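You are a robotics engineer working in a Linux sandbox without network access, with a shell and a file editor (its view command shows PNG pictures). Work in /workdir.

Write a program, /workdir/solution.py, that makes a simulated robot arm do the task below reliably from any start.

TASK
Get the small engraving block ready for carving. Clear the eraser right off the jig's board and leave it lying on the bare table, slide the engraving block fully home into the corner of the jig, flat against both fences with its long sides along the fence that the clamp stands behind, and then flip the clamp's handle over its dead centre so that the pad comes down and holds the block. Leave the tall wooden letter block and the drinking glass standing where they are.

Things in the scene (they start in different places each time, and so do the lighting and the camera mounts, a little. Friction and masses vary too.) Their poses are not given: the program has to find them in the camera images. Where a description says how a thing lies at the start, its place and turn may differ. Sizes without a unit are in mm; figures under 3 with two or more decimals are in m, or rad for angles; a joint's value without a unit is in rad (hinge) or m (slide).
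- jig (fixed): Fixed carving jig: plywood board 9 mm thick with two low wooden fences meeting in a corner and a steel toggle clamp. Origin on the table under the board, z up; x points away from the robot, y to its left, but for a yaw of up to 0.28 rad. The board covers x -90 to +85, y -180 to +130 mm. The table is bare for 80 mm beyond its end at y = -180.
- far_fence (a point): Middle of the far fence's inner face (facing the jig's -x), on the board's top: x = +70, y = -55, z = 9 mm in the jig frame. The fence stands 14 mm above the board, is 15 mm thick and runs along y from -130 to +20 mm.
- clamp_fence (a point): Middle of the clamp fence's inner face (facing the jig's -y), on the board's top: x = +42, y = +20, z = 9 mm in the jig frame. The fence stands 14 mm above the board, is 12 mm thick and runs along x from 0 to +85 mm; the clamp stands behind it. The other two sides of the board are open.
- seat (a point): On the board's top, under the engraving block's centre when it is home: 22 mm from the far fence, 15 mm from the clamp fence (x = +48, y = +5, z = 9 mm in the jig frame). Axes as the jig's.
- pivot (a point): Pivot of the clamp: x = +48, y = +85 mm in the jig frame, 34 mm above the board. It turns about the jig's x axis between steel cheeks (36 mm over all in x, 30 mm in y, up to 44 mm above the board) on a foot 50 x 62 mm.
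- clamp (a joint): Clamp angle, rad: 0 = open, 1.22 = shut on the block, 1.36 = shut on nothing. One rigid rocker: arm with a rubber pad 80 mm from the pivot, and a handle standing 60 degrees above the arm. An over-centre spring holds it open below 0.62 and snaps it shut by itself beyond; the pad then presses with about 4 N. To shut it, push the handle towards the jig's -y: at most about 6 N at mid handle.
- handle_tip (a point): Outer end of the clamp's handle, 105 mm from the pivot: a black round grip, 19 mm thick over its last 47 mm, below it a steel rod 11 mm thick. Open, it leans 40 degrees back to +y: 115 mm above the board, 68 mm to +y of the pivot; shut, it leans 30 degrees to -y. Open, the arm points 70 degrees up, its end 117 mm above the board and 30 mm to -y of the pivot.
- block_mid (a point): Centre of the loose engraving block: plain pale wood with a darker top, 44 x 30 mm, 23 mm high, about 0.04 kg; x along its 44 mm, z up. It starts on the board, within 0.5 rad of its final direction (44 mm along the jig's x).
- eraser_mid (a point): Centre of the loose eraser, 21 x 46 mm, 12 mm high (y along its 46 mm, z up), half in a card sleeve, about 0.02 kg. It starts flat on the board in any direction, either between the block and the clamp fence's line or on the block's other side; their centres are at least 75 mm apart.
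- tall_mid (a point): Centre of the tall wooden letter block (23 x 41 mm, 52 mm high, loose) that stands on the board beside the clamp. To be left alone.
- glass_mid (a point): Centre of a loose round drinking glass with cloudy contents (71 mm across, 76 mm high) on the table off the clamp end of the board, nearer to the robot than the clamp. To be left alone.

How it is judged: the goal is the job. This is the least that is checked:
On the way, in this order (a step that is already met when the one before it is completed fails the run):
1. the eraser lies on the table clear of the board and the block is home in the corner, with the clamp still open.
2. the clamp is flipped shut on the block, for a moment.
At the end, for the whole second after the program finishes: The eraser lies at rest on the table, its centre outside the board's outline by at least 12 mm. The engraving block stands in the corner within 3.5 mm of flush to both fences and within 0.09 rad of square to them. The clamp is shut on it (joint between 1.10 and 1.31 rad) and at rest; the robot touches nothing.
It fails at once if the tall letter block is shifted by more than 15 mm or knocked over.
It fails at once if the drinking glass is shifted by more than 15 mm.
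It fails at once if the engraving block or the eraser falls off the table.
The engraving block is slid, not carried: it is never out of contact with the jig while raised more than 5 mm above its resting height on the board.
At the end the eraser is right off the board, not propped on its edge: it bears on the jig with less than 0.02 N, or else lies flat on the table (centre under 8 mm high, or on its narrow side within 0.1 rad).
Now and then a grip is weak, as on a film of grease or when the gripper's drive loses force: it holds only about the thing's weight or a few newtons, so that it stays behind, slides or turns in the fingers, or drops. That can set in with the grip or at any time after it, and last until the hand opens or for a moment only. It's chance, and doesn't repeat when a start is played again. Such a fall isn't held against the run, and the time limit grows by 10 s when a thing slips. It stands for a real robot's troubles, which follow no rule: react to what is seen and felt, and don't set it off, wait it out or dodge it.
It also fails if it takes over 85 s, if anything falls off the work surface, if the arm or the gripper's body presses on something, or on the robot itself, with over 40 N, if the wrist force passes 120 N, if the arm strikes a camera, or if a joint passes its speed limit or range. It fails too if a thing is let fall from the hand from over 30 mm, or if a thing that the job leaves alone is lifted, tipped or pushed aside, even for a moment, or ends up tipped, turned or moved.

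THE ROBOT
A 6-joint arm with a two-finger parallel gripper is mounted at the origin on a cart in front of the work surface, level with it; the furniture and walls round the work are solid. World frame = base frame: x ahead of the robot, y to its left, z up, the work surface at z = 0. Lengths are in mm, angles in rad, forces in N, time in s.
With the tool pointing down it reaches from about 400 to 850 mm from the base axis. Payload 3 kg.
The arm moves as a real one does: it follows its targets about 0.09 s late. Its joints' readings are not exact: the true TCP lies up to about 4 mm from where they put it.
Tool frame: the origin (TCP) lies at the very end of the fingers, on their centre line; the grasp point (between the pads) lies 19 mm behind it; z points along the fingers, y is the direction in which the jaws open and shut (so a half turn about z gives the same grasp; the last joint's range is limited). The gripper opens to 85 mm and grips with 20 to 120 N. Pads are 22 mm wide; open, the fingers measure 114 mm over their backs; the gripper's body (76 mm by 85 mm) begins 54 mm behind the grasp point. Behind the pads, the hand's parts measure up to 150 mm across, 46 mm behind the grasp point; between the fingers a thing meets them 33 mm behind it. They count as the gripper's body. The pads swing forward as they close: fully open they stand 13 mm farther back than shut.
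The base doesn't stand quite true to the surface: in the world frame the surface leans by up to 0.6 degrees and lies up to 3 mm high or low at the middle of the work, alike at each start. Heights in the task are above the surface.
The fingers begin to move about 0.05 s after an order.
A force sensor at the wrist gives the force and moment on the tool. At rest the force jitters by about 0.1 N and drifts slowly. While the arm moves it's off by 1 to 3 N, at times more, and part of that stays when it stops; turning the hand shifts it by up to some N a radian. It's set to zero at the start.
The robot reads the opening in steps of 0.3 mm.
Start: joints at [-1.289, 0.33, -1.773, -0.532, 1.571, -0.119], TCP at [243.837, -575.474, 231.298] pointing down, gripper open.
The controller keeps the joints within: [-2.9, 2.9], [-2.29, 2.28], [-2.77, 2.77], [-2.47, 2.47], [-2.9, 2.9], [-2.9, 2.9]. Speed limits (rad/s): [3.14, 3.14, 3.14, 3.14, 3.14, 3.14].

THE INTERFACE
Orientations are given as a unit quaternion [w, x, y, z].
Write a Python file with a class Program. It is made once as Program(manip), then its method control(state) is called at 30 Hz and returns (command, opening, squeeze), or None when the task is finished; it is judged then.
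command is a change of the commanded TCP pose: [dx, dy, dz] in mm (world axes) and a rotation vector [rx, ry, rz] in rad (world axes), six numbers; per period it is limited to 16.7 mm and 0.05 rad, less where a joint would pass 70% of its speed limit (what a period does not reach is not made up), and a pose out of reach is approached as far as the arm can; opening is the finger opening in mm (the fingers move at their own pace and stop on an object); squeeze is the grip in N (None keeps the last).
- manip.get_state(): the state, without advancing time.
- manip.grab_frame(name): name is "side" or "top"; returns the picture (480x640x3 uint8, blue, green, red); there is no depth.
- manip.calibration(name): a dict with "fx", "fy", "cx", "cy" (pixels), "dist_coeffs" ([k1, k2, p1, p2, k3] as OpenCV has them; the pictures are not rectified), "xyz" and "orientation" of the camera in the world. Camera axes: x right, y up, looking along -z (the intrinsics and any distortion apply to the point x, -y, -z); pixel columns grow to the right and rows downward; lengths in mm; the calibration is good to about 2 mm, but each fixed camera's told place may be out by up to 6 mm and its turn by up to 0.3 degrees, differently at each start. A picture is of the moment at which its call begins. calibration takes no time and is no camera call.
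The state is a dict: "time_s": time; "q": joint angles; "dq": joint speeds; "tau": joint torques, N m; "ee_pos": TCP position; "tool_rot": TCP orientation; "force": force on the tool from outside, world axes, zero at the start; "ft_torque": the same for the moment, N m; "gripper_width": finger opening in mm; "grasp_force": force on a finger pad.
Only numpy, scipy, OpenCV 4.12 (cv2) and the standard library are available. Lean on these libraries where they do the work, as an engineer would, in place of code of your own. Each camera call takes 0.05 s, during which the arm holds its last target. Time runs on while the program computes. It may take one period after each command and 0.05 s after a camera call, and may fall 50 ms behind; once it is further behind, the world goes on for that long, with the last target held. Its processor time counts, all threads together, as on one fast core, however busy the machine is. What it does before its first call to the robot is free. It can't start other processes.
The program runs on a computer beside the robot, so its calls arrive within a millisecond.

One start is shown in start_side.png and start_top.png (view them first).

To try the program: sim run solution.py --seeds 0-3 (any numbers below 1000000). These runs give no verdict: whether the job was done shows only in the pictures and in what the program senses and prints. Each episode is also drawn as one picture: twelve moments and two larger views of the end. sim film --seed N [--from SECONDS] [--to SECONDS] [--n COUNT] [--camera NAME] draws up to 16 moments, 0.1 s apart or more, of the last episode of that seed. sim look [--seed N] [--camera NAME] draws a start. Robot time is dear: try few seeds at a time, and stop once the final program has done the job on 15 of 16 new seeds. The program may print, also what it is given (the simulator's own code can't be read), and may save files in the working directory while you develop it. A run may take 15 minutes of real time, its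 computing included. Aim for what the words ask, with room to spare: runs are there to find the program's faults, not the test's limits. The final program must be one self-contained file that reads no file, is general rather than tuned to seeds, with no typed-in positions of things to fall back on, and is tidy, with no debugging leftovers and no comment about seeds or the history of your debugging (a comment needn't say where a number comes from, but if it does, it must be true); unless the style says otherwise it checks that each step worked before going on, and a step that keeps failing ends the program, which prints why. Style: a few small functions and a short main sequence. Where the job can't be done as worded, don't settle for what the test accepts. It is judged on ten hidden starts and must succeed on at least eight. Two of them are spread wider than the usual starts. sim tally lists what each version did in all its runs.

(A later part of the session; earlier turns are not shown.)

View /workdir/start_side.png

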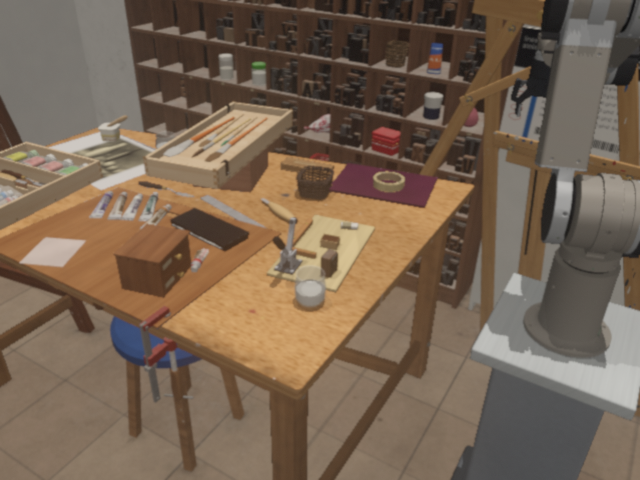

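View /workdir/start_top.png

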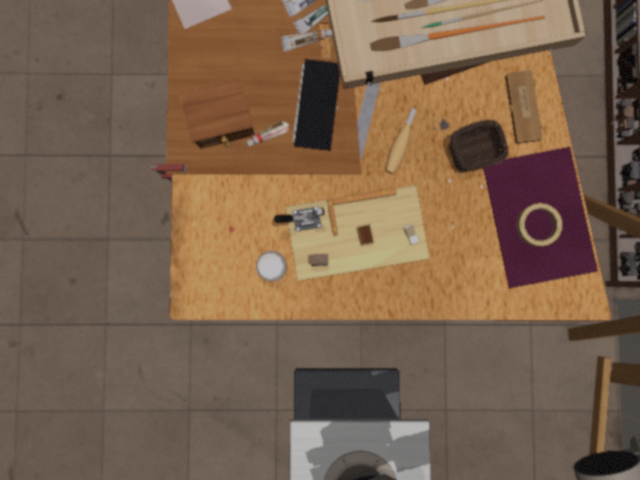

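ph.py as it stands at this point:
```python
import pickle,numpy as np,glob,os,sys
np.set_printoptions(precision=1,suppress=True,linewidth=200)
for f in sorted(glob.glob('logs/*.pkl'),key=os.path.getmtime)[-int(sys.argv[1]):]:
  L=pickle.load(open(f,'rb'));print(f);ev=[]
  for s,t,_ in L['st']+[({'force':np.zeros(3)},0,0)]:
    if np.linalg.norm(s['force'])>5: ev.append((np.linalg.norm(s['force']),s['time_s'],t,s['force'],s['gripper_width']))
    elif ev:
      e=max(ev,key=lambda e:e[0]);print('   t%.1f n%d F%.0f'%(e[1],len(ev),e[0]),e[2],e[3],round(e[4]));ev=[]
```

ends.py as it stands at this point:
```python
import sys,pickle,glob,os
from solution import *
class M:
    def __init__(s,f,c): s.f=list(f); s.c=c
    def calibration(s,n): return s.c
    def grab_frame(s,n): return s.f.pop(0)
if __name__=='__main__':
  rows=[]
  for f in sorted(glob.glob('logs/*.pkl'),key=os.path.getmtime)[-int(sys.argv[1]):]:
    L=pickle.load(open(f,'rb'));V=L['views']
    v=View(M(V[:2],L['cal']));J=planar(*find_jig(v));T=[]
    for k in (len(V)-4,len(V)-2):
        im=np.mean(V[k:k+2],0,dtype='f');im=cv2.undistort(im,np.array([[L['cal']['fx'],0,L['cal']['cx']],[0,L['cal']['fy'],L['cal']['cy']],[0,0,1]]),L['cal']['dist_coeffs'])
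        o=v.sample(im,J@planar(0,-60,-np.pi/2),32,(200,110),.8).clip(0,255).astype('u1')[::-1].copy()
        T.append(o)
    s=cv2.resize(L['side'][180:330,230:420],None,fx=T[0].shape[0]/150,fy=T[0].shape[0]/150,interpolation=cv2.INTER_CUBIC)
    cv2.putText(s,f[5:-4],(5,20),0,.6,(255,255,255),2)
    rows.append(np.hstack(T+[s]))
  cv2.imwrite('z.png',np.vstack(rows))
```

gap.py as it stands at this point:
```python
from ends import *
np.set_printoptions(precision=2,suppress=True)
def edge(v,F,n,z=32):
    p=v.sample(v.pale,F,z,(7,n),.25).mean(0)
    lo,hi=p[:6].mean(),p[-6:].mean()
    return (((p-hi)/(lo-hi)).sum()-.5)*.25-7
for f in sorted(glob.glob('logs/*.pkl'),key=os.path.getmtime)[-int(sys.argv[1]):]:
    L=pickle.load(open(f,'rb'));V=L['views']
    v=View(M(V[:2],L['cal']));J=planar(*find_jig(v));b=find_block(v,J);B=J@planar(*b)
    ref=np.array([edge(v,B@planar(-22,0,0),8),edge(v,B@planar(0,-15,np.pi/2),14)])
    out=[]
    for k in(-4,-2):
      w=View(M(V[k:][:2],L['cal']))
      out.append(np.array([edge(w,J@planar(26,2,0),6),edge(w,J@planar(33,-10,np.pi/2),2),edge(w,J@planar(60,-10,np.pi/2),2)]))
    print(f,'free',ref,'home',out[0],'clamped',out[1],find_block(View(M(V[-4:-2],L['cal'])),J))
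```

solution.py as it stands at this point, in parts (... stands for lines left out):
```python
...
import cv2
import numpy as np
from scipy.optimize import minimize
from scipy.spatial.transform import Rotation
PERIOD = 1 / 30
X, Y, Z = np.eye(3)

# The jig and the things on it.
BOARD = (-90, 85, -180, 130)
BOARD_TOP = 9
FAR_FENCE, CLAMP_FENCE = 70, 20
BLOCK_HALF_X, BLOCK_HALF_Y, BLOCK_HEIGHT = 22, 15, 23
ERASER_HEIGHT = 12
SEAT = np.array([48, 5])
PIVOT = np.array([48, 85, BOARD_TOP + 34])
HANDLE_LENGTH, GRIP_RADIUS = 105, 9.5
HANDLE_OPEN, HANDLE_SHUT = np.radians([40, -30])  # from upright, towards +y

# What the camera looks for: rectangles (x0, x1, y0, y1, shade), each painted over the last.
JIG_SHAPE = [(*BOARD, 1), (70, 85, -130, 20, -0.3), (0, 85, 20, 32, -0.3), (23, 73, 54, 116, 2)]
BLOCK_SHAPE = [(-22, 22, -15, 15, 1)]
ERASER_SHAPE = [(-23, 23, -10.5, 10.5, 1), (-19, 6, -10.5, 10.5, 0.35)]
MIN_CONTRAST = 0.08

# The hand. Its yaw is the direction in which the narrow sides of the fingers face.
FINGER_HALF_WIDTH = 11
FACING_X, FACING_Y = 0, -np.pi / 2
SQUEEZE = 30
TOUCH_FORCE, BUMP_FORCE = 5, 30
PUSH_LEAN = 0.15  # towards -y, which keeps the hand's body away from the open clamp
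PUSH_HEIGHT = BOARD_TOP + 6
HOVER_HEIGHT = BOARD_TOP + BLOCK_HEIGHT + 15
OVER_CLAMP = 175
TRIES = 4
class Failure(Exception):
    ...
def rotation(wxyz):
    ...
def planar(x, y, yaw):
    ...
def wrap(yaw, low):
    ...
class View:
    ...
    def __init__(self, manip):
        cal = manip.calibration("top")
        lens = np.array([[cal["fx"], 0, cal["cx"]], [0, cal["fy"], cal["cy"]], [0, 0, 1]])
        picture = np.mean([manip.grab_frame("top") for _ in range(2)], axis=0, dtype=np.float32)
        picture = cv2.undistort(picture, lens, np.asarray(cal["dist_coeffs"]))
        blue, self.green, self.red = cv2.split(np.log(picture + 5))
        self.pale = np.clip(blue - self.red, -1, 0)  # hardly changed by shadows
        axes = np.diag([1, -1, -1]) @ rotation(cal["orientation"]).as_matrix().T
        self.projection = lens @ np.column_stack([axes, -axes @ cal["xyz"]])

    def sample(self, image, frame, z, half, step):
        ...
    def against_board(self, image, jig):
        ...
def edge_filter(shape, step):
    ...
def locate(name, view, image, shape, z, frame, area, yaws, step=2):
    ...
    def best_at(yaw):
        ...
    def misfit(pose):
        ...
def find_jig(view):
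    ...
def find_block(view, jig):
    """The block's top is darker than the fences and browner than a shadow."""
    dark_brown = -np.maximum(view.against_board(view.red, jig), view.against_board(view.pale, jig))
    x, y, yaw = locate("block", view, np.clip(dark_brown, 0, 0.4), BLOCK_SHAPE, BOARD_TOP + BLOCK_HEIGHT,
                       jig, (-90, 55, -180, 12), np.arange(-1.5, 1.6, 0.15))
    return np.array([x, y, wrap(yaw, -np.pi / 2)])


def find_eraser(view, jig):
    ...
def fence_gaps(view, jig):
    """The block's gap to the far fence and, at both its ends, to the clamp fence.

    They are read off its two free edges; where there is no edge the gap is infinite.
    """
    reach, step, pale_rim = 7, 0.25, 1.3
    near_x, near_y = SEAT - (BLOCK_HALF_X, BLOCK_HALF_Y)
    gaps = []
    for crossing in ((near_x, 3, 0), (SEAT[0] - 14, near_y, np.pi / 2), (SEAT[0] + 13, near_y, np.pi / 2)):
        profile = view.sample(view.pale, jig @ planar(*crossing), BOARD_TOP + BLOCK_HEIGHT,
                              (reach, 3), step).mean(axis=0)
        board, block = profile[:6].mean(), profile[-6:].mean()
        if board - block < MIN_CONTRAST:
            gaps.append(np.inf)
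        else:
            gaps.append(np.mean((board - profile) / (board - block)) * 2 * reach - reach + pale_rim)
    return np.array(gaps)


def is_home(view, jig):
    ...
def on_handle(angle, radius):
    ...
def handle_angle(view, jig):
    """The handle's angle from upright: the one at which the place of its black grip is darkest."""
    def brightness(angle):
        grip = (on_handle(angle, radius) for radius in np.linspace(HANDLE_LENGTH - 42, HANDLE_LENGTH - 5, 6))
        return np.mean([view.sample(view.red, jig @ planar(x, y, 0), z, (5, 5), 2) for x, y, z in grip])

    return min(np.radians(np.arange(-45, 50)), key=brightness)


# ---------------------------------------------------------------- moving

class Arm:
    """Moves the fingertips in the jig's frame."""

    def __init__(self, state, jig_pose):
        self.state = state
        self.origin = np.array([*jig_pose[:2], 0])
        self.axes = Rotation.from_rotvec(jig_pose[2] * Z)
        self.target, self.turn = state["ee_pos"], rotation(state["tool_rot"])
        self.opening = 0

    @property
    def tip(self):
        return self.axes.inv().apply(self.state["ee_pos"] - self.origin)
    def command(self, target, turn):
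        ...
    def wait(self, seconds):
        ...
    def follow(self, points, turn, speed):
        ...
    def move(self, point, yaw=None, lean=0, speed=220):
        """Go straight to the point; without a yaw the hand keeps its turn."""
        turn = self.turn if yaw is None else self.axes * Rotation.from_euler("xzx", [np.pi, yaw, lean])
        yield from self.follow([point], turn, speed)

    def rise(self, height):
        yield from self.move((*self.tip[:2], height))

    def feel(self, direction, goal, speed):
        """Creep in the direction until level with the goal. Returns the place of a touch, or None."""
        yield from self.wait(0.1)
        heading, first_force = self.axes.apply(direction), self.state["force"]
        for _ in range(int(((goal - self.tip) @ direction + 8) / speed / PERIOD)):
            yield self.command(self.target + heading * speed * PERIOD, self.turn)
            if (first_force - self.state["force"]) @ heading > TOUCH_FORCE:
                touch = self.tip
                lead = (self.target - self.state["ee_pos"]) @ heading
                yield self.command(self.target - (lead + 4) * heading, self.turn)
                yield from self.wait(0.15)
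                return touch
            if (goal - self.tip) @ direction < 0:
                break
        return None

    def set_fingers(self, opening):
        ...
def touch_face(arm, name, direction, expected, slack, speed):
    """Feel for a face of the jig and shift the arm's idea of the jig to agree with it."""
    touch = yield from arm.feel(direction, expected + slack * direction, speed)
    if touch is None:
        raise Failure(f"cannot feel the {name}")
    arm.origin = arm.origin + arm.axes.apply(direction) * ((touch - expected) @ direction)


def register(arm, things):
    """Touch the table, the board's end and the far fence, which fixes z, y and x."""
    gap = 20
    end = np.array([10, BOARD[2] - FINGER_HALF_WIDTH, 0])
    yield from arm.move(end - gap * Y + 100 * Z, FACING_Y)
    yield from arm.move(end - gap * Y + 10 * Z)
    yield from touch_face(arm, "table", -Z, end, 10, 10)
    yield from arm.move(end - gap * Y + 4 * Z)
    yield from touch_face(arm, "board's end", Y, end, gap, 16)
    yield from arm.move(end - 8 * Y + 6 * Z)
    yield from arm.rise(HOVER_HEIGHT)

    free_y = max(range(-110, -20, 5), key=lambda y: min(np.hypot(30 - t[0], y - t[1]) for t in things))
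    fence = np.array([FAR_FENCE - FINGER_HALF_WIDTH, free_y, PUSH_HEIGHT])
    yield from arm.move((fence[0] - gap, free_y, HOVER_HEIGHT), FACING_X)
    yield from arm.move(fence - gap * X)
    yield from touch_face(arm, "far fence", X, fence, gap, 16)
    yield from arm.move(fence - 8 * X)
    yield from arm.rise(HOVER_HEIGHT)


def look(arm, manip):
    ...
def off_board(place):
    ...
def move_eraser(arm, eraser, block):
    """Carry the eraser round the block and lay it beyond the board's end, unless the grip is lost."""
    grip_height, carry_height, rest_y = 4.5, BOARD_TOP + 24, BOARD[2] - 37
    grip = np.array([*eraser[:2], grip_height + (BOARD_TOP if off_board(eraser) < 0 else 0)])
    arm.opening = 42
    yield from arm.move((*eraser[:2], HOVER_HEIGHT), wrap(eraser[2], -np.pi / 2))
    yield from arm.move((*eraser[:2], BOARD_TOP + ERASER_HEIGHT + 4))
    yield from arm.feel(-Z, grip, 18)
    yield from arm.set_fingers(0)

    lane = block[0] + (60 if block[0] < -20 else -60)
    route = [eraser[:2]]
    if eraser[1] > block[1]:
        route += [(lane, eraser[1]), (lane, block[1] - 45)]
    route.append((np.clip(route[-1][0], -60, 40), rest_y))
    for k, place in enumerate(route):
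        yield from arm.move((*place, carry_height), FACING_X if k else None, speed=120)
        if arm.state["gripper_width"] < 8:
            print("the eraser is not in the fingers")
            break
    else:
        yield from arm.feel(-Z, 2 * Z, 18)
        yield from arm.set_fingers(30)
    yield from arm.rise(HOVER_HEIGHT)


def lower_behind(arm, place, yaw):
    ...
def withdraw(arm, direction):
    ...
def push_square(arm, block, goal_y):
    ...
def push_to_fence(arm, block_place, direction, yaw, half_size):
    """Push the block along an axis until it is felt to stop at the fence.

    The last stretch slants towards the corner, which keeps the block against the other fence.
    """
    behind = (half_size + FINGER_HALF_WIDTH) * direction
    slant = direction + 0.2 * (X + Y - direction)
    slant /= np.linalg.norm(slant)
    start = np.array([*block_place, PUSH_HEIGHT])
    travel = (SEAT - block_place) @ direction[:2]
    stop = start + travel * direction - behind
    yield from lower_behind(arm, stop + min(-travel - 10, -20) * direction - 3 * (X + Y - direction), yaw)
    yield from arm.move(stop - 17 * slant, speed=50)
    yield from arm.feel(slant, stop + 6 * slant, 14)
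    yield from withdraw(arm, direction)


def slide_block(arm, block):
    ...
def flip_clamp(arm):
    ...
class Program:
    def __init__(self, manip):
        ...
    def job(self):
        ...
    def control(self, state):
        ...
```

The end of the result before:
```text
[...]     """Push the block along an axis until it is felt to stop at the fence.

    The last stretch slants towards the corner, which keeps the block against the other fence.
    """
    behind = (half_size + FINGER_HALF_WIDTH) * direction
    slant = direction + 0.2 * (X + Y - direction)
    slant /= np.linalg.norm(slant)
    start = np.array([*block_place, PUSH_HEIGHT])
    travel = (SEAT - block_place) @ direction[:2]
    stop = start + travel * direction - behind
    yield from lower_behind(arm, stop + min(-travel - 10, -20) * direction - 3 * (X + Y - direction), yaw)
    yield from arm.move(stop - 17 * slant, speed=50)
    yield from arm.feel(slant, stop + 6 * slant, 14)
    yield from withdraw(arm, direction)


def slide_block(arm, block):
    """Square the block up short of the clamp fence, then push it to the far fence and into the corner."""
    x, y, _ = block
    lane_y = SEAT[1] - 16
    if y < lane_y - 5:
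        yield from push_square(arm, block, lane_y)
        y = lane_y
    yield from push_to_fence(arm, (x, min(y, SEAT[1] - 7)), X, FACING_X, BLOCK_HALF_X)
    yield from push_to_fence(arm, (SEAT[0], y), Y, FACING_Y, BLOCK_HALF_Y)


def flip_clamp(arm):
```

```bash
cd /workdir; python3 - <<'E'
s=open('solution.py').read()
def rep(a,b):
    global s
    assert s.count(a)==1,a
    s=s.replace(a,b)
rep('''    behind = (half_size + FINGER_HALF_WIDTH) * direction
    slant = direction + 0.2 * (X + Y - direction)
    slant /= np.linalg.norm(slant)
    start = np.array([*block_place, PUSH_HEIGHT])
    travel = (SEAT - block_place) @ direction[:2]
    stop = start + travel * direction - behind
    yield from lower_behind(arm, stop + min(-travel - 10, -20) * direction - 3 * (X + Y - direction), yaw)
''','''    across = X + Y - direction
    slant = np.cos(0.2) * direction + np.sin(0.2) * across
    travel = (SEAT - block_place) @ direction[:2]
    stop = np.array([*block_place, PUSH_HEIGHT]) + (travel - half_size - FINGER_HALF_WIDTH) * direction
    yield from lower_behind(arm, stop - max(travel + 10, 20) * direction - 3 * across, yaw)
''')
a=s.index('class Program')
s=s[:a]+'''def clear_eraser(arm, manip, jig, eraser, block):
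    """Move the eraser until it is seen clear of the board. Returns the block's pose then."""
    for _ in range(TRIES):
        yield from move_eraser(arm, eraser, block)
        view = yield from look(arm, manip)
        block, eraser = find_block(view, jig), find_eraser(view, jig)
        if off_board(eraser) > ERASER_REACH + 3:
            return block
    raise Failure("the eraser is still not clear of the board")


def seat_block(arm, manip, jig, block):
    for _ in range(TRIES):
        yield from slide_block(arm, block)
        view = yield from look(arm, manip)
        if is_home(view, jig):
            return
        block = find_block(view, jig)
    raise Failure("the block will not go home")


def shut_clamp(arm, manip, jig):
    for _ in range(TRIES):
        yield from flip_clamp(arm)
        view = yield from look(arm, manip)
        angle = handle_angle(view, jig)
        if abs(angle - HANDLE_SHUT) < 0.1 and is_home(view, jig):
            return
        if angle < 0:
            raise Failure("the clamp went over but does not hold the block in the corner")
    raise Failure("the clamp will not shut")


class Program:
    def __init__(self, manip):
        view = View(manip)
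        self.arm = Arm(manip.get_state())
        self.steps = self.job(manip, view)

    def job(self, manip, view):
        jig_pose = find_jig(view)
        jig = planar(*jig_pose)
        block, eraser = find_block(view, jig), find_eraser(view, jig)
        yield from register(self.arm, jig_pose, (block, eraser))
        block = yield from clear_eraser(self.arm, manip, jig, eraser, block)
        yield from seat_block(self.arm, manip, jig, block)
        yield from shut_clamp(self.arm, manip, jig)
        print("done: the eraser is off the board and the block is clamped in the corner")

    def control(self, state):
        self.arm.state = state
        try:
            return next(self.steps, None)
        except Failure as failure:
            print("stopped:", failure)
            return None
'''
rep('''        view = View(manip)
        self.arm = Arm(manip.get_state())
        self.steps = self.job(manip, view)

    def job(self, manip, view):
''','''        self.arm = Arm(manip.get_state())
        self.steps = self.job(manip)

    def job(self, manip):
        view = View(manip)
''')
rep('''    """Moves the fingertips in the jig's frame."""

    def __init__(self, state, jig_pose):
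        self.state = state
        self.origin = np.array([*jig_pose[:2], 0])
        self.axes = Rotation.from_rotvec(jig_pose[2] * Z)
''','''    """Moves the fingertips in the frame given by origin and axes, which register() makes the jig's."""

    def __init__(self, state):
        self.state = state
        self.origin, self.axes = np.zeros(3), Rotation.identity()
''')
rep('''def register(arm, things):
    """Touch the table, the board's end and the far fence, which fixes z, y and x."""
    gap = 20
''','''def register(arm, jig_pose, things):
    """Start from the jig as seen; touch the table, the board's end and the far fence to fix z, y and x."""
    arm.origin, arm.axes = np.array([*jig_pose[:2], 0]), Rotation.from_rotvec(jig_pose[2] * Z)
    gap = 20  # more than the camera can be out
''')
rep('ERASER_HEIGHT = 12\n','ERASER_HEIGHT, ERASER_REACH = 12, 25  # its reach is from its centre to a corner\n')
open('solution.py','w').write(s)
t=open('tail.py').read()
t=t.replace("def feel(s","_fg=fence_gaps\ndef fence_gaps(*a):\n    r=_fg(*a); print(' gaps',r); return r\ndef feel(s")
open('tail.py','w').write(t)
E
cat > fault.py <<'E'

# ---- injected faults: let go of the eraser on the way; pretend the first home check fails
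_C=Program; _home=is_home; N={'home':0,'held':0}
def is_home(*a):
    r=_home(*a); N['home']+=1
    return r and N['home']>1
class Program(_C):
    def control(s,st):
        c=super().control(st)
        if c is not None and (N['held'] or (st['grasp_force']>20 and 15<st['gripper_width']<24)):
            N['held']+=1
            if WHEN<N['held']<WHEN+7: c=(c[0],34,c[2])
        return c
E
(cat solution.py tail.py; echo WHEN=72; cat fault.py) > devf.py; sim run devf.py --seeds 16,6 | grep -v drawn; python3 ph.py 2; python3 ends.py 2
```

View /workdir/z.png

```text
seed 16: ran (68.17 s, 0.42 s of it while the program computed)
  peaks (forces smoothed over 0.04 s; joint_speed as a share of its limit): {'wrist_N': 25.78, 'joint_speed': 0.46}
  printed:
     see jig [517.79  72.7   -0.09]
     see block [ -53.39 -132.51    0.36]
     see eraser [-15.55 -54.62  -0.92]
     feel 4.9 [-0. -0. -1.] [  10.12 -211.38   -0.46]
     feel 6.9 [0. 1. 0.] [  10.07 -187.83    4.8 ]
     feel 11.8 [1. 0. 0.] [  62.25 -110.1    15.53]
     feel 14.9 [-0. -0. -1.] ('none', array([-15.7 , -54.8 ,  13.14]))
    the eraser is not in the fingers
     see block [ -53.34 -132.59    0.36]
     see eraser [   6.03 -108.1    -0.2 ]
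     feel 21.9 [-0. -0. -1.] ('none', array([   6.07, -108.12,   13.19]))
     feel 26.4 [-0. -0. -1.] ('none', array([   6.78, -217.66,    1.54]))
     see block [ -53.49 -132.51    0.36]
     see eraser [   6.41 -216.33    0.04]
     feel 39.6 [0.98 0.2  0.  ] [ 15.35 -11.15  15.45]
     feel 44.7 [0.2  0.98 0.  ] [ 48.43 -20.35  15.64]
     gaps [ 1.63 -0.32 -0.19]
     see block [46.39  5.38  0.01]
     feel 51.3 [0.98 0.2  0.  ] [15.39 -2.1  15.48]
     feel 56.3 [0.2  0.98 0.  ] [ 48.46 -20.36  15.67]
     gaps [ 1.56 -0.2  -0.28]
     handle -27.0
     gaps [ 1.35 -0.16  0.06]
    done: the eraser is off the board and the block is clamped in the corner
     log 7480 q3min -2.61 q6 -0.48 1.94 enderr [-0.36 -0.21  1.52]
seed 6: ran (56.65 s, 0.33 s of it while the program computed)
  peaks (forces smoothed over 0.04 s; joint_speed as a share of its limit): {'wrist_N': 25.25, 'joint_speed': 0.49}
  printed:
     see jig [561.76 -24.72  -0.07]
     see block [  7.3  -40.85  -0.18]
     see eraser [ -11.32 -147.48   -0.47]
     feel 4.6 [-0. -0. -1.] [   9.09 -210.94   -0.13]
     feel 6.4 [0. 1. 0.] [   9.91 -190.72    4.63]
     feel 11.0 [1. 0. 0.] [  57.89 -100.11   15.45]
     feel 13.6 [-0. -0. -1.] ('none', array([ -11.48, -147.69,   13.08]))
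     feel 16.9 [-0. -0. -1.] [ -11.37 -217.52   11.04]
     see block [  7.34 -40.86  -0.18]
     see eraser [ -12.69 -211.76   -0.05]
     feel 28.1 [0.98 0.2  0.  ] [ 15.5  -11.2   15.52]
     feel 33.2 [0.2  0.98 0.  ] [ 47.06 -20.42  14.76]
     gaps [ 1.8  -1.09 -0.54]
     see block [46.98  6.59 -0.02]
     feel 39.7 [0.98 0.2  0.  ] [15.69 -2.09 15.38]
     feel 44.8 [0.2  0.98 0.  ] [ 48.26 -20.39  15.57]
     gaps [ 1.76 -1.16 -0.77]
     handle -28.0
     gaps [ 1.74 -1.04 -0.51]
    done: the eraser is off the board and the block is clamped in the corner
     log 10845 q3min -2.27 q6 -0.59 1.76 enderr [-0.31 -0.24  1.29]
2 run
logs/10845.pkl
   t4.4 n3 F22 [   9.2 -211.    -0.2] [-11.3   7.5  17.4] 0
   t6.2 n8 F9 [   9.9 -190.7    4.7] [ 2.2 -7.8 -3.7] 0
   t10.9 n3 F29 [  58.  -100.1   15.3] [-22.6   2.2  18.3] 0
   t13.9 n1 F6 [ -11.3 -147.8   11.8] [-2.5  0.8  5.6] 19
   t16.8 n2 F10 [ -11.  -217.5   10.9] [-5.6 -0.3  8.8] 0
   t27.9 n3 F25 [ 15.6 -11.1  15.4] [-18.4  -1.5  16.4] 12
   t33.0 n8 F8 [ 47.1 -20.4  14.7] [-6.  -4.8  0.7] 12
   t39.6 n3 F30 [15.8 -2.1 15.3] [-22.9  -0.6  18.9] 12
   t44.7 n8 F8 [ 48.3 -20.4  15.5] [-3.8 -6.2  2.2] 12
   t51.1 n4 F6 [ 47.9 151.6 113.8] [-2.   5.1  0.2] 0
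logs/7480.pkl
   t4.8 n2 F26 [  10.2 -211.4   -0.5] [-15.6   5.6  19.5] 0
   t6.7 n3 F7 [  10.  -187.8    4.8] [ 0.2 -6.4 -2.3] 0
   t11.7 n3 F21 [  62.3 -110.1   15.3] [-15.6   0.7  14.3] 0
   t15.2 n1 F8 [-15.5 -54.8  11.8] [-3.5  0.6  7.1] 19
   t22.2 n1 F8 [   6.2 -108.2   11.8] [-2.8  2.5  6.8] 19
   t39.5 n3 F30 [ 15.4 -11.1  15.4] [-21.4  -3.6  20.9] 12
   t44.6 n4 F10 [ 48.5 -20.3  15.6] [-5.9 -5.7  5.3] 12
   t51.1 n3 F21 [15.5 -2.  15.4] [-15.6  -2.7  14.5] 12
   t56.2 n3 F9 [ 48.5 -20.3  15.6] [-5.5 -5.5  4.6] 12
   t62.5 n3 F6 [ 47.8 160.8 107.2] [-2.8  5.4  0.2] 0
   t62.7 n4 F6 [ 47.8 149.9 115.1] [-3.7  4.4  0.7] 0
   t62.7 n1 F5 [ 47.8 145.9 117.6] [-3.3  3.8  0.7] 0
```

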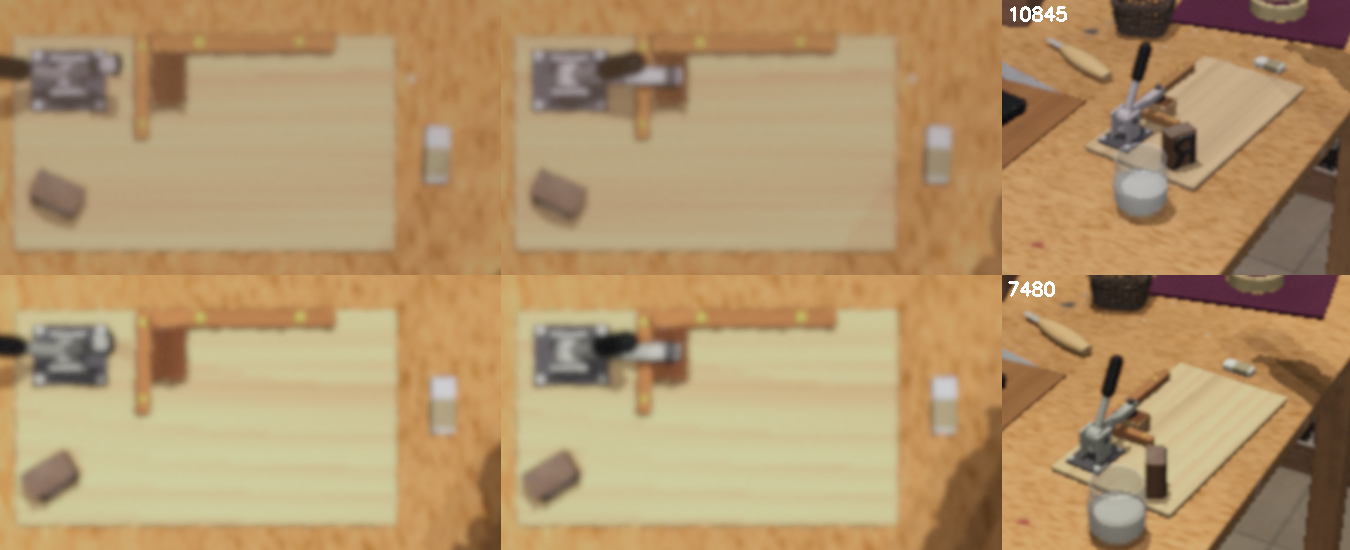

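```bash
cd /workdir; cat > gap.py <<'E'
from ends import *
np.set_printoptions(precision=2,suppress=True)
def edge(v,im,F,z):
    p=v.sample(im,F,z,(7,3),.25).mean(0)
    lo,hi=p[:6].mean(),p[-6:].mean()
    return np.mean((lo-p)/(lo-hi))*14-7
for f in sorted(glob.glob('logs/*.pkl'),key=os.path.getmtime)[-int(sys.argv[1]):]:
    L=pickle.load(open(f,'rb'));V=L['views']
    v=View(M(V[:2],L['cal']));j=find_jig(v);J=planar(*j)
    w=View(M(V[-4:-2],L['cal']));o=[]
    for im in (w.pale,w.green-w.red):
      o.append(np.array([edge(w,im,J@planar(26,3,0),32),edge(w,im,J@planar(26,3,0),20),edge(w,im,J@planar(48,-10,np.pi/2),32),edge(w,im,J@planar(48,-10,np.pi/2),20),edge(w,im,J@planar(70,-50,0),9)]))
    print(f,j,*o)
E
python3 gap.py 6
```

```text
logs/29556.pkl [576.42 -78.9   -0.23] [-0.41 -1.36 -1.64 -0.97 -1.28] [-0.73 -1.66 -1.84 -0.95 -1.2 ]
logs/82483.pkl [559.19  76.96   0.05] [-0.81 -1.26 -1.91 -1.77 -1.19] [-1.26 -1.84 -2.2  -2.04 -1.  ]
logs/42427.pkl [514.66 115.25  -0.07] [ 0.34 -0.22 -1.06 -1.13 -0.56] [ 0.14 -0.41 -1.14 -1.22 -0.33]
logs/44728.pkl [550.69 -27.99  -0.26] [ 0.2  -1.05 -2.38 -1.67 -0.28] [ 0.14 -1.12 -2.29 -1.81 -0.5 ]
logs/10845.pkl [561.76 -24.72  -0.07] [ 0.46 -0.4  -2.06 -1.51 -0.38] [ 0.26 -0.44 -2.11 -1.51 -0.09]
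logs/7480.pkl [517.79  72.7   -0.09] [ 0.26 -0.36 -2.02 -1.85 -0.36] [-0.04 -0.62 -2.2  -2.03 -0.37]
```

```bash
cd /workdir; python3 - <<'E'
s=open('solution.py').read()
def rep(a,b):
    global s
    assert s.count(a)==1,a
    s=s.replace(a,b)
rep('reach, step, pale_rim = 7, 0.25, 1.3','reach, step = 7, 0.25\n    rim = 1  # the block looks this much smaller than it is')
rep('- reach + pale_rim','- reach + rim')
rep('''BOARD_TOP + BLOCK_HEIGHT,
                              (reach''','''BOARD_TOP + BLOCK_HEIGHT / 2,
                              (reach''')
rep('arm.feel(-Z, 2 * Z, 18)','arm.feel(-Z, -2 * Z, 18)')
open('solution.py','w').write(s)
E
cat > stress.py <<'E'
from ends import *
import solution as S
cv2.setNumThreads(1)
np.set_printoptions(precision=2,suppress=True)
sc=[];_m=S.minimize
def mm(*a,**k):
    r=_m(*a,**k);sc.append(-r.fun);return r
S.minimize=mm
D=[pickle.load(open(f,'rb')) for f in sorted(glob.glob('data/*'))]
def run(d,g):
    v=View(M([np.clip(f*np.array(g),0,f.max()) for f in d['top']],d['top_cal']));j=find_jig(v);J=planar(*j)
    return np.array([j,find_block(v,J),find_eraser(v,J)])
ref=[run(d,1) for d in D]
for g in (.5,1.2,(.75,.92,1.05),(1.25,1.05,.9)):
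    E=[];sc.clear()
    for d,r in zip(D,ref):
        try: e=run(d,g)-r;e[:,2]=wrap(e[:,2],-np.pi/2);E.append(abs(e))
        except Failure as f: print(g,f); sc+= [0]*(-len(sc)%3)
    print(g,np.max(E,0).ravel(),np.reshape(sc,(-1,3)).min(0))
# eraser squeezed to its narrow side, or painted out
for k in (12/21,0):
  out=[]
  for d,r in zip(D,ref):
    v=View(M(d['top'],d['top_cal']));J=planar(*r[0]);p=v.projection
    H=np.column_stack([p[:,0],p[:,1],p[:,2]*21+p[:,3]])@J@planar(*r[2])
    m=cv2.warpPerspective(np.ones((37,59),'f'),H@planar(-29,-18,0),(640,480))>.1
    src=cv2.warpPerspective(v.pale,H@np.diag([1,k,1])@np.linalg.inv(H),(640,480)) if k else v.pale*0-9
    lvl=(v.pale-v.against_board(v.pale,J))[0,0]
    m2=cv2.warpPerspective(np.ones((21,59),'f'),H@planar(-29,-10,0),(640,480))>.1
    v.pale=np.where(m,np.where(m2,np.maximum(src,lvl),lvl),v.pale).astype('f')
    try: e=find_eraser(v,J)-r[2]
    except Failure: e=np.full(3,np.nan)
    out.append([sc[-1],np.hypot(*e[:2]),wrap(e[2],-np.pi/2)])
  print(k);print(np.array(out).T)
E
python3 stress.py
```

```text
0.5 [0.17 0.11 0.   0.22 0.16 0.02 0.34 0.27 0.02] [0.23 0.21 0.18]
1.2 [ 0.19  0.37  0.    1.05  0.97  0.03  2.84 28.36  1.42] [0.25 0.18 0.1 ]
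(0.75, 0.92, 1.05) [0.4  0.35 0.   0.66 0.49 0.02 0.73 0.39 0.01] [0.16 0.15 0.17]
(1.25, 1.05, 0.9) cannot see the eraser
(1.25, 1.05, 0.9) cannot see the eraser
(1.25, 1.05, 0.9) cannot see the eraser
(1.25, 1.05, 0.9) cannot see the eraser
(1.25, 1.05, 0.9) cannot see the eraser
(1.25, 1.05, 0.9) cannot see the eraser
(1.25, 1.05, 0.9) cannot see the eraser
(1.25, 1.05, 0.9) cannot see the eraser
(1.25, 1.05, 0.9) cannot see the eraser
(1.25, 1.05, 0.9) cannot see the eraser
(1.25, 1.05, 0.9) cannot see the eraser
(1.25, 1.05, 0.9) cannot see the eraser
(1.25, 1.05, 0.9) cannot see the eraser
(1.25, 1.05, 0.9) [0.1  0.11 0.   0.2  0.14 0.02 0.85 0.68 0.01] [0.22 0.23 0.03]
0.5714285714285714
[[ 0.13  0.12  0.13  0.14  0.13  0.13  0.13  0.15  0.15  0.11  0.12  0.15
   0.13  0.13  0.13  0.13  0.12  0.15  0.14  0.13]
 [ 4.37  3.38  4.07  4.07  4.73 18.64  4.11  4.94 19.61 12.6   4.22  4.07
   5.13  4.24  3.97 22.61 20.49  4.41  4.52  4.41]
 [-0.04  0.   -0.05 -0.03  0.03 -1.38 -0.05 -0.05 -1.46 -0.93 -0.03 -0.04
  -0.04  0.02  0.05 -1.37  1.53  0.03  0.03  0.02]]
0
[[0.03 0.03 0.05 0.03 0.06 0.05 0.05 0.06 0.05 0.04 0.03 0.03 0.05 0.03
  0.03 0.06 0.04 0.04 0.03 0.04]
 [ nan  nan  nan  nan  nan  nan  nan  nan  nan  nan  nan  nan  nan  nan
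   nan  nan  nan  nan  nan  nan]
 [ nan  nan  nan  nan  nan  nan  nan  nan  nan  nan  nan  nan  nan  nan
   nan  nan  nan  nan  nan  nan]]
```

```bash
cd /workdir; sed -i 's/np.clip(blue - self.red, -1, 0)/np.clip(blue - self.red, -1.5, 0.4)/' solution.py
cat > st2.py <<'E'
from ends import *
import solution as S
cv2.setNumThreads(1)
np.set_printoptions(precision=2,suppress=True)
sc=[];_m=S.minimize
def mm(*a,**k):
    r=_m(*a,**k);sc.append(-r.fun);return r
S.minimize=mm; S.MIN_CONTRAST=0
D=[pickle.load(open(f,'rb')) for f in sorted(glob.glob('data/*'))]
cases={}
for d in D:
    mk=lambda g:View(M([np.clip(f*np.array(g),0,f.max()) for f in d['top']],d['top_cal']))
    v=mk(1);J=planar(*find_jig(v));e=find_eraser(v,J)
    for g in (1,1.2,1.3,(1.25,1.05,.9),(.75,.92,1.05)): cases.setdefault(g,[]).append((mk(g),J,e))
    for k in (12/21,0):
        v=mk(1);p=v.projection
        H=np.column_stack([p[:,0],p[:,1],p[:,2]*21+p[:,3]])@J@planar(*e)
        m=cv2.warpPerspective(np.ones((37,59),'f'),H@planar(-29,-18,0),(640,480))>.1
        src=cv2.warpPerspective(v.pale,H@np.diag([1,k,1])@np.linalg.inv(H),(640,480)) if k else v.pale*0-9
        lvl=(v.pale-v.against_board(v.pale,J))[0,0]
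        m2=cv2.warpPerspective(np.ones((21,59),'f'),H@planar(-29,-10,0),(640,480))>.1
        v.pale=np.where(m,np.where(m2,np.maximum(src,lvl),lvl),v.pale).astype('f')
        cases.setdefault('narrow' if k else 'none',[]).append((v,J,e))
for w,sh,a in ((10.5,.35,-19),(8.5,.35,-19),(8.5,.2,-18),(7.5,.2,-18),(8.5,.1,-17)):
    S.ERASER_SHAPE=[(-23,23,-w,w,1),(a,6,-w,w,sh)];print(w,sh,a)
    for n,C in cases.items():
        sc.clear();E=np.array([find_eraser(v,J)-e for v,J,e in C]);dist=np.hypot(E[:,0],E[:,1]);an=abs(wrap(E[:,2],-np.pi/2))
        print('   ',n,'bad',((dist>7)|(an>.3)).sum(),'med %.1f max %.1f ang %.2f score %.2f..%.2f'%(np.median(dist),dist.max(),an.max(),min(sc),max(sc)))
E
python3 st2.py
```

```text
10.5 0.35 -19
    1 bad 0 med 0.0 max 0.0 ang 0.00 score 0.18..0.28
    1.2 bad 2 med 0.7 max 28.5 ang 0.50 score 0.10..0.29
    1.3 bad 3 med 0.9 max 28.6 ang 1.39 score 0.05..0.25
    (1.25, 1.05, 0.9) bad 0 med 0.2 max 0.7 ang 0.04 score 0.10..0.25
    (0.75, 0.92, 1.05) bad 0 med 0.1 max 0.4 ang 0.02 score 0.17..0.27
    narrow bad 5 med 4.4 max 22.6 ang 1.57 score 0.11..0.15
    none bad 20 med 109.2 max 148.9 ang 1.56 score 0.03..0.06
8.5 0.35 -19
    1 bad 0 med 0.2 max 0.5 ang 0.03 score 0.19..0.29
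    1.2 bad 2 med 0.5 max 19.2 ang 1.52 score 0.10..0.29
    1.3 bad 3 med 0.7 max 18.6 ang 1.48 score 0.05..0.26
    (1.25, 1.05, 0.9) bad 0 med 0.4 max 0.9 ang 0.07 score 0.09..0.25
    (0.75, 0.92, 1.05) bad 0 med 0.2 max 0.4 ang 0.03 score 0.18..0.28
    narrow bad 0 med 0.7 max 1.3 ang 0.08 score 0.13..0.21
    none bad 20 med 120.4 max 161.2 ang 1.55 score 0.03..0.06
8.5 0.2 -18
    1 bad 0 med 0.3 max 0.5 ang 0.03 score 0.20..0.29
    1.2 bad 0 med 0.5 max 1.0 ang 0.03 score 0.11..0.29
    1.3 bad 3 med 0.5 max 20.2 ang 1.56 score 0.05..0.27
    (1.25, 1.05, 0.9) bad 0 med 0.4 max 0.9 ang 0.08 score 0.10..0.25
    (0.75, 0.92, 1.05) bad 0 med 0.3 max 0.6 ang 0.03 score 0.19..0.28
    narrow bad 0 med 0.7 max 1.2 ang 0.07 score 0.14..0.20
    none bad 20 med 110.9 max 144.8 ang 1.55 score 0.03..0.06
7.5 0.2 -18
    1 bad 0 med 0.3 max 0.8 ang 0.04 score 0.20..0.28
    1.2 bad 1 med 0.5 max 20.2 ang 1.52 score 0.10..0.29
    1.3 bad 3 med 0.7 max 19.1 ang 1.54 score 0.05..0.26
    (1.25, 1.05, 0.9) bad 0 med 1.2 max 2.1 ang 0.12 score 0.09..0.24
    (0.75, 0.92, 1.05) bad 0 med 0.3 max 0.6 ang 0.04 score 0.19..0.28
    narrow bad 0 med 0.3 max 0.7 ang 0.04 score 0.16..0.24
    none bad 20 med 101.7 max 146.9 ang 1.57 score 0.03..0.06
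8.5 0.1 -17
    1 bad 0 med 0.4 max 0.7 ang 0.03 score 0.19..0.27
    1.2 bad 0 med 0.6 max 1.2 ang 0.04 score 0.11..0.28
    1.3 bad 1 med 0.7 max 14.4 ang 1.10 score 0.05..0.26
    (1.25, 1.05, 0.9) bad 0 med 0.5 max 1.0 ang 0.08 score 0.10..0.24
    (0.75, 0.92, 1.05) bad 0 med 0.4 max 0.7 ang 0.03 score 0.18..0.27
    narrow bad 0 med 0.6 max 1.2 ang 0.07 score 0.13..0.19
    none bad 20 med 115.4 max 144.9 ang 1.55 score 0.02..0.06
```

```bash
cd /workdir; python3 - <<'E'
s=open('solution.py').read()
def rep(a,b):
    global s
    assert s.count(a)==1,a
    s=s.replace(a,b)
rep('ERASER_SHAPE = [(-23, 23, -10.5, 10.5, 1), (-19, 6, -10.5, 10.5, 0.35)]','ERASER_SHAPE = [(-23, 23, -8.5, 8.5, 1), (-17, 6, -8.5, 8.5, 0.1)]  # fits it flat or on its narrow side')
rep('''and is_home(view, jig):
            return
        if angle''','''and is_home(view, jig):
            print(f"done: clamp at {HANDLE_OPEN - angle:.2f} rad, gaps to the fences {fence_gaps(view, jig).round(1)} mm")
            return
        if angle''')
rep('''        print("done: the eraser is off the board and the block is clamped in the corner")
''','')
rep('''            print(f"done: clamp at {HANDLE_OPEN - angle:.2f} rad, gaps to the fences {fence_gaps(view, jig).round(1)} mm")
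''','''            gaps = fence_gaps(view, jig).round(1)
            print(f"done: clamp at {HANDLE_OPEN - angle:.2f} rad, gaps to the fences {gaps} mm")
''')
open('solution.py','w').write(s)
E
python3 stress.py | head -4; sed -n '180,420p' solution.py; sim run solution.py --seeds 100-103
```

```text
0.5 [0.11 0.11 0.   0.22 0.21 0.01 0.16 0.21 0.01] [0.23 0.21 0.19]
1.2 [0.19 0.31 0.   1.05 1.06 0.03 0.92 0.94 0.03] [0.25 0.18 0.11]
(0.75, 0.92, 1.05) [0.1  0.1  0.   0.23 0.28 0.01 0.26 0.31 0.01] [0.24 0.21 0.18]
(1.25, 1.05, 0.9) [0.07 0.11 0.   0.19 0.29 0.01 0.64 0.75 0.04] [0.24 0.23 0.1 ]
def handle_angle(view, jig):
    """The handle's angle from upright: the one at which the place of its black grip is darkest."""
    def brightness(angle):
        grip = (on_handle(angle, radius) for radius in np.linspace(HANDLE_LENGTH - 42, HANDLE_LENGTH - 5, 6))
        return np.mean([view.sample(view.red, jig @ planar(x, y, 0), z, (5, 5), 2) for x, y, z in grip])

    return min(np.radians(np.arange(-45, 50)), key=brightness)


# ---------------------------------------------------------------- moving

class Arm:
    """Moves the fingertips in the frame given by origin and axes, which register() makes the jig's."""

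    def __init__(self, state):
        self.state = state
        self.origin, self.axes = np.zeros(3), Rotation.identity()
        self.target, self.turn = state["ee_pos"], rotation(state["tool_rot"])
        self.opening = 0

    @property
    def tip(self):
        return self.axes.inv().apply(self.state["ee_pos"] - self.origin)

    def command(self, target, turn):
        change = np.concatenate([target - self.target, (turn * self.turn.inv()).as_rotvec()])
        self.target, self.turn = target, turn
        return change, self.opening, SQUEEZE

    def wait(self, seconds):
        for _ in range(round(seconds / PERIOD)):
            yield self.command(self.target, self.turn)

    def follow(self, points, turn, speed):
        """Pass through the points and come to the turn, starting and stopping smoothly."""
        path = np.vstack([self.target, self.origin + self.axes.apply(points)])
        along = np.concatenate([[0], np.cumsum(np.linalg.norm(np.diff(path, axis=0), axis=1))])
        first_turn, first_force = self.turn, np.linalg.norm(self.state["force"])
        swing = (turn * first_turn.inv()).as_rotvec()
        seconds = max(along[-1] / speed, np.linalg.norm(swing) / 0.85, np.sqrt(along[-1] / 300))
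        for share in (1 - np.cos(np.linspace(0, np.pi, int(seconds / PERIOD) + 2)[1:])) / 2:
            target = np.array([np.interp(share * along[-1], along, axis) for axis in path.T])
            yield self.command(target, Rotation.from_rotvec(share * swing) * first_turn)
            if np.linalg.norm(self.state["force"]) > first_force + BUMP_FORCE:
                yield self.command(self.state["ee_pos"], self.turn)
                raise Failure(f"the hand bumped into something at {self.tip.round()}")
        yield from self.wait(0.1)

    def move(self, point, yaw=None, lean=0, speed=220):
        """Go straight to the point; without a yaw the hand keeps its turn."""
        turn = self.turn if yaw is None else self.axes * Rotation.from_euler("xzx", [np.pi, yaw, lean])
        yield from self.follow([point], turn, speed)

    def rise(self, height):
        yield from self.move((*self.tip[:2], height))

    def feel(self, direction, goal, speed):
        """Creep in the direction until level with the goal. Returns the place of a touch, or None."""
        yield from self.wait(0.1)
        heading, first_force = self.axes.apply(direction), self.state["force"]
        for _ in range(int(((goal - self.tip) @ direction + 8) / speed / PERIOD)):
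            yield self.command(self.target + heading * speed * PERIOD, self.turn)
            if (first_force - self.state["force"]) @ heading > TOUCH_FORCE:
                touch = self.tip
                lead = (self.target - self.state["ee_pos"]) @ heading
                yield self.command(self.target - (lead + 4) * heading, self.turn)
                yield from self.wait(0.15)
                return touch
            if (goal - self.tip) @ direction < 0:
                break
        return None

    def set_fingers(self, opening):
        self.opening = opening
        yield from self.wait(0.25 + abs(opening - self.state["gripper_width"]) / 130)


# ---------------------------------------------------------------- the job

def touch_face(arm, name, direction, expected, slack, speed):
    """Feel for a face of the jig and shift the arm's idea of the jig to agree with it."""
    touch = yield from arm.feel(direction, expected + slack * direction, speed)
    if touch is None:
        raise Failure(f"cannot feel the {name}")
    arm.origin = arm.origin + arm.axes.apply(direction) * ((touch - expected) @ direction)


def register(arm, jig_pose, things):
    """Start from the jig as seen; touch the table, the board's end and the far fence to fix z, y and x."""
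    arm.origin, arm.axes = np.array([*jig_pose[:2], 0]), Rotation.from_rotvec(jig_pose[2] * Z)
    gap = 20  # more than the camera can be out
    end = np.array([10, BOARD[2] - FINGER_HALF_WIDTH, 0])
    yield from arm.move(end - gap * Y + 100 * Z, FACING_Y)
    yield from arm.move(end - gap * Y + 10 * Z)
    yield from touch_face(arm, "table", -Z, end, 10, 10)
    yield from arm.move(end - gap * Y + 4 * Z)
    yield from touch_face(arm, "board's end", Y, end, gap, 16)
    yield from arm.move(end - 8 * Y + 6 * Z)
    yield from arm.rise(HOVER_HEIGHT)

    free_y = max(range(-110, -20, 5), key=lambda y: min(np.hypot(30 - t[0], y - t[1]) for t in things))
    fence = np.array([FAR_FENCE - FINGER_HALF_WIDTH, free_y, PUSH_HEIGHT])
    yield from arm.move((fence[0] - gap, free_y, HOVER_HEIGHT), FACING_X)
    yield from arm.move(fence - gap * X)
    yield from touch_face(arm, "far fence", X, fence, gap, 16)
    yield from arm.move(fence - 8 * X)
    yield from arm.rise(HOVER_HEIGHT)


def look(arm, manip):
    """Take the arm out of the camera's way, beyond the board's end, and take a picture."""
    yield from arm.move((-10, -295, max(arm.tip[2], 130)))
    return View(manip)


def off_board(place):
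    """How far the place lies outside the board's outline; negative on the board."""
    x0, x1, y0, y1 = BOARD
    return max(x0 - place[0], place[0] - x1, y0 - place[1], place[1] - y1)


def move_eraser(arm, eraser, block):
    """Carry the eraser round the block and lay it beyond the board's end, unless the grip is lost."""
    grip_height, carry_height, rest_y = 4.5, BOARD_TOP + 24, BOARD[2] - 37
    grip = np.array([*eraser[:2], grip_height + (BOARD_TOP if off_board(eraser) < 0 else 0)])
    arm.opening = 42
    yield from arm.move((*eraser[:2], HOVER_HEIGHT), wrap(eraser[2], -np.pi / 2))
    yield from arm.move((*eraser[:2], BOARD_TOP + ERASER_HEIGHT + 4))
    yield from arm.feel(-Z, grip, 18)
    yield from arm.set_fingers(0)

    lane = block[0] + (60 if block[0] < -20 else -60)
    route = [eraser[:2]]
    if eraser[1] > block[1]:
        route += [(lane, eraser[1]), (lane, block[1] - 45)]
    route.append((np.clip(route[-1][0], -60, 40), rest_y))
    for k, place in enumerate(route):
        yield from arm.move((*place, carry_height), FACING_X if k else None, speed=120)
        if arm.state["gripper_width"] < 8:
            print("the eraser is not in the fingers")
            break
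    else:
        yield from arm.feel(-Z, -2 * Z, 18)
        yield from arm.set_fingers(30)
    yield from arm.rise(HOVER_HEIGHT)


def lower_behind(arm, place, yaw):
    arm.opening = 12
    yield from arm.move((*place[:2], HOVER_HEIGHT), yaw, PUSH_LEAN)
    yield from arm.move((*place[:2], PUSH_HEIGHT), speed=80)


def withdraw(arm, direction):
    yield from arm.move(arm.tip - 7 * direction)
    yield from arm.rise(HOVER_HEIGHT)


def push_square(arm, block, goal_y):
    """Push the block by its long side up to goal_y, steering it square on the way."""
    x, _, yaw = block
    behind = BLOCK_HALF_Y + FINGER_HALF_WIDTH
    normal = np.array([-np.sin(yaw), np.cos(yaw)])
    yield from lower_behind(arm, block[:2] - (behind + 8) * normal, FACING_Y + yaw)
    yield from arm.move((*(block[:2] - (behind - 2) * normal), PUSH_HEIGHT), speed=40)
    yield from arm.move((x, goal_y - behind, PUSH_HEIGHT), FACING_Y, PUSH_LEAN, speed=55)
    yield from withdraw(arm, Y)


def push_to_fence(arm, block_place, direction, yaw, half_size):
    """Push the block along an axis until it is felt to stop at the fence.

    The last stretch slants towards the corner, which keeps the block against the other fence.
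    """
    across = X + Y - direction
    slant = np.cos(0.2) * direction + np.sin(0.2) * across
    travel = (SEAT - block_place) @ direction[:2]
    stop = np.array([*block_place, PUSH_HEIGHT]) + (travel - half_size - FINGER_HALF_WIDTH) * direction
    yield from lower_behind(arm, stop - max(travel + 10, 20) * direction - 3 * across, yaw)
    yield from arm.move(stop - 17 * slant, speed=50)
    yield from arm.feel(slant, stop + 6 * slant, 14)
    yield from withdraw(arm, direction)


def slide_block(arm, block):
    """Square the block up short of the clamp fence, then push it to the far fence and into the corner."""
    x, y, _ = block
    lane_y = SEAT[1] - 16
    if y < lane_y - 5:
        yield from push_square(arm, block, lane_y)
        y = lane_y
    yield from push_to_fence(arm, (x, min(y, SEAT[1] - 7)), X, FACING_X, BLOCK_HALF_X)
    yield from push_to_fence(arm, (SEAT[0], y), Y, FACING_Y, BLOCK_HALF_Y)


def flip_clamp(arm):
    """Push the handle's rounded end along its arc until it is well past the dead centre.

    The fingers climb a little faster than the handle's end, so that their friction helps it over.
    """
    angles = np.linspace(HANDLE_OPEN + np.radians(9), np.radians(-7), 12)
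    ends = np.array([on_handle(angle, HANDLE_LENGTH - GRIP_RADIUS) for angle in angles])
    arc = ends + (GRIP_RADIUS + FINGER_HALF_WIDTH) * Y - np.outer(np.linspace(18, 5, len(angles)), Z)
    arm.opening = 0
    yield from arm.move((PIVOT[0], -100, OVER_CLAMP), FACING_Y)
    yield from arm.move((*arc[0, :2], OVER_CLAMP))
    yield from arm.move(arc[0])
    yield from arm.follow(arc[1:], arm.turn, 45)
    yield from arm.wait(0.3)
    yield from arm.rise(OVER_CLAMP)


def clear_eraser(arm, manip, jig, eraser, block):
    """Move the eraser until it is seen clear of the board. Returns the block's pose then."""
    for _ in range(TRIES):
        yield from move_eraser(arm, eraser, block)
        view = yield from look(arm, manip)
        block, eraser = find_block(view, jig), find_eraser(view, jig)
        if off_board(eraser) > ERASER_REACH + 3:
            return block
    raise Failure("the eraser is still not clear of the board")


def seat_block(arm, manip, jig, block):
    for _ in range(TRIES):
        yield from slide_block(arm, block)
        view = yield from look(arm, manip)
        if is_home(view, jig):
            return
        block = find_block(view, jig)
    raise Failure("the block will not go home")


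def shut_clamp(arm, manip, jig):
    for _ in range(TRIES):
        yield from flip_clamp(arm)
        view = yield from look(arm, manip)
        angle = handle_angle(view, jig)
        if abs(angle - HANDLE_SHUT) < 0.1 and is_home(view, jig):
            gaps = fence_gaps(view, jig).round(1)
            print(f"done: clamp at {HANDLE_OPEN - angle:.2f} rad, gaps to the fences {gaps} mm")
seed 100: ran (46.18 s, 0.22 s of it while the program computed)
  peaks (forces smoothed over 0.04 s; joint_speed as a share of its limit): {'wrist_N': 25.43, 'joint_speed': 0.54}
  printed:
    done: clamp at 1.20 rad, gaps to the fences [1.1 1.2 1.5] mm
seed 101: ran (50.75 s, 0.25 s of it while the program computed)
  peaks (forces smoothed over 0.04 s; joint_speed as a share of its limit): {'wrist_N': 29.41, 'joint_speed': 0.45}
  printed:
    done: clamp at 1.19 rad, gaps to the fences [-0.1 -1.   0.2] mm
seed 102: ran (49.68 s, 0.21 s of it while the program computed)
  peaks (forces smoothed over 0.04 s; joint_speed as a share of its limit): {'wrist_N': 20.68, 'joint_speed': 0.45}
  printed:
    done: clamp at 1.20 rad, gaps to the fences [-0.5  0.2  1.9] mm
seed 103: ran (45.05 s, 0.25 s of it while the program computed)
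  peaks (forces smoothed over 0.04 s; joint_speed as a share of its limit): {'wrist_N': 26.87, 'joint_speed': 0.48}
  printed:
    done: clamp at 1.20 rad, gaps to the fences [ 0.2 -0.3 -0. ] mm
seed 100 drawn, picture: /workdir/pics/film_35_100.png
seed 101 drawn, picture: /workdir/pics/film_35_101.png
seed 102 drawn, picture: /workdir/pics/film_35_102.png
seed 103 drawn, picture: /workdir/pics/film_35_103.png
4 run
```

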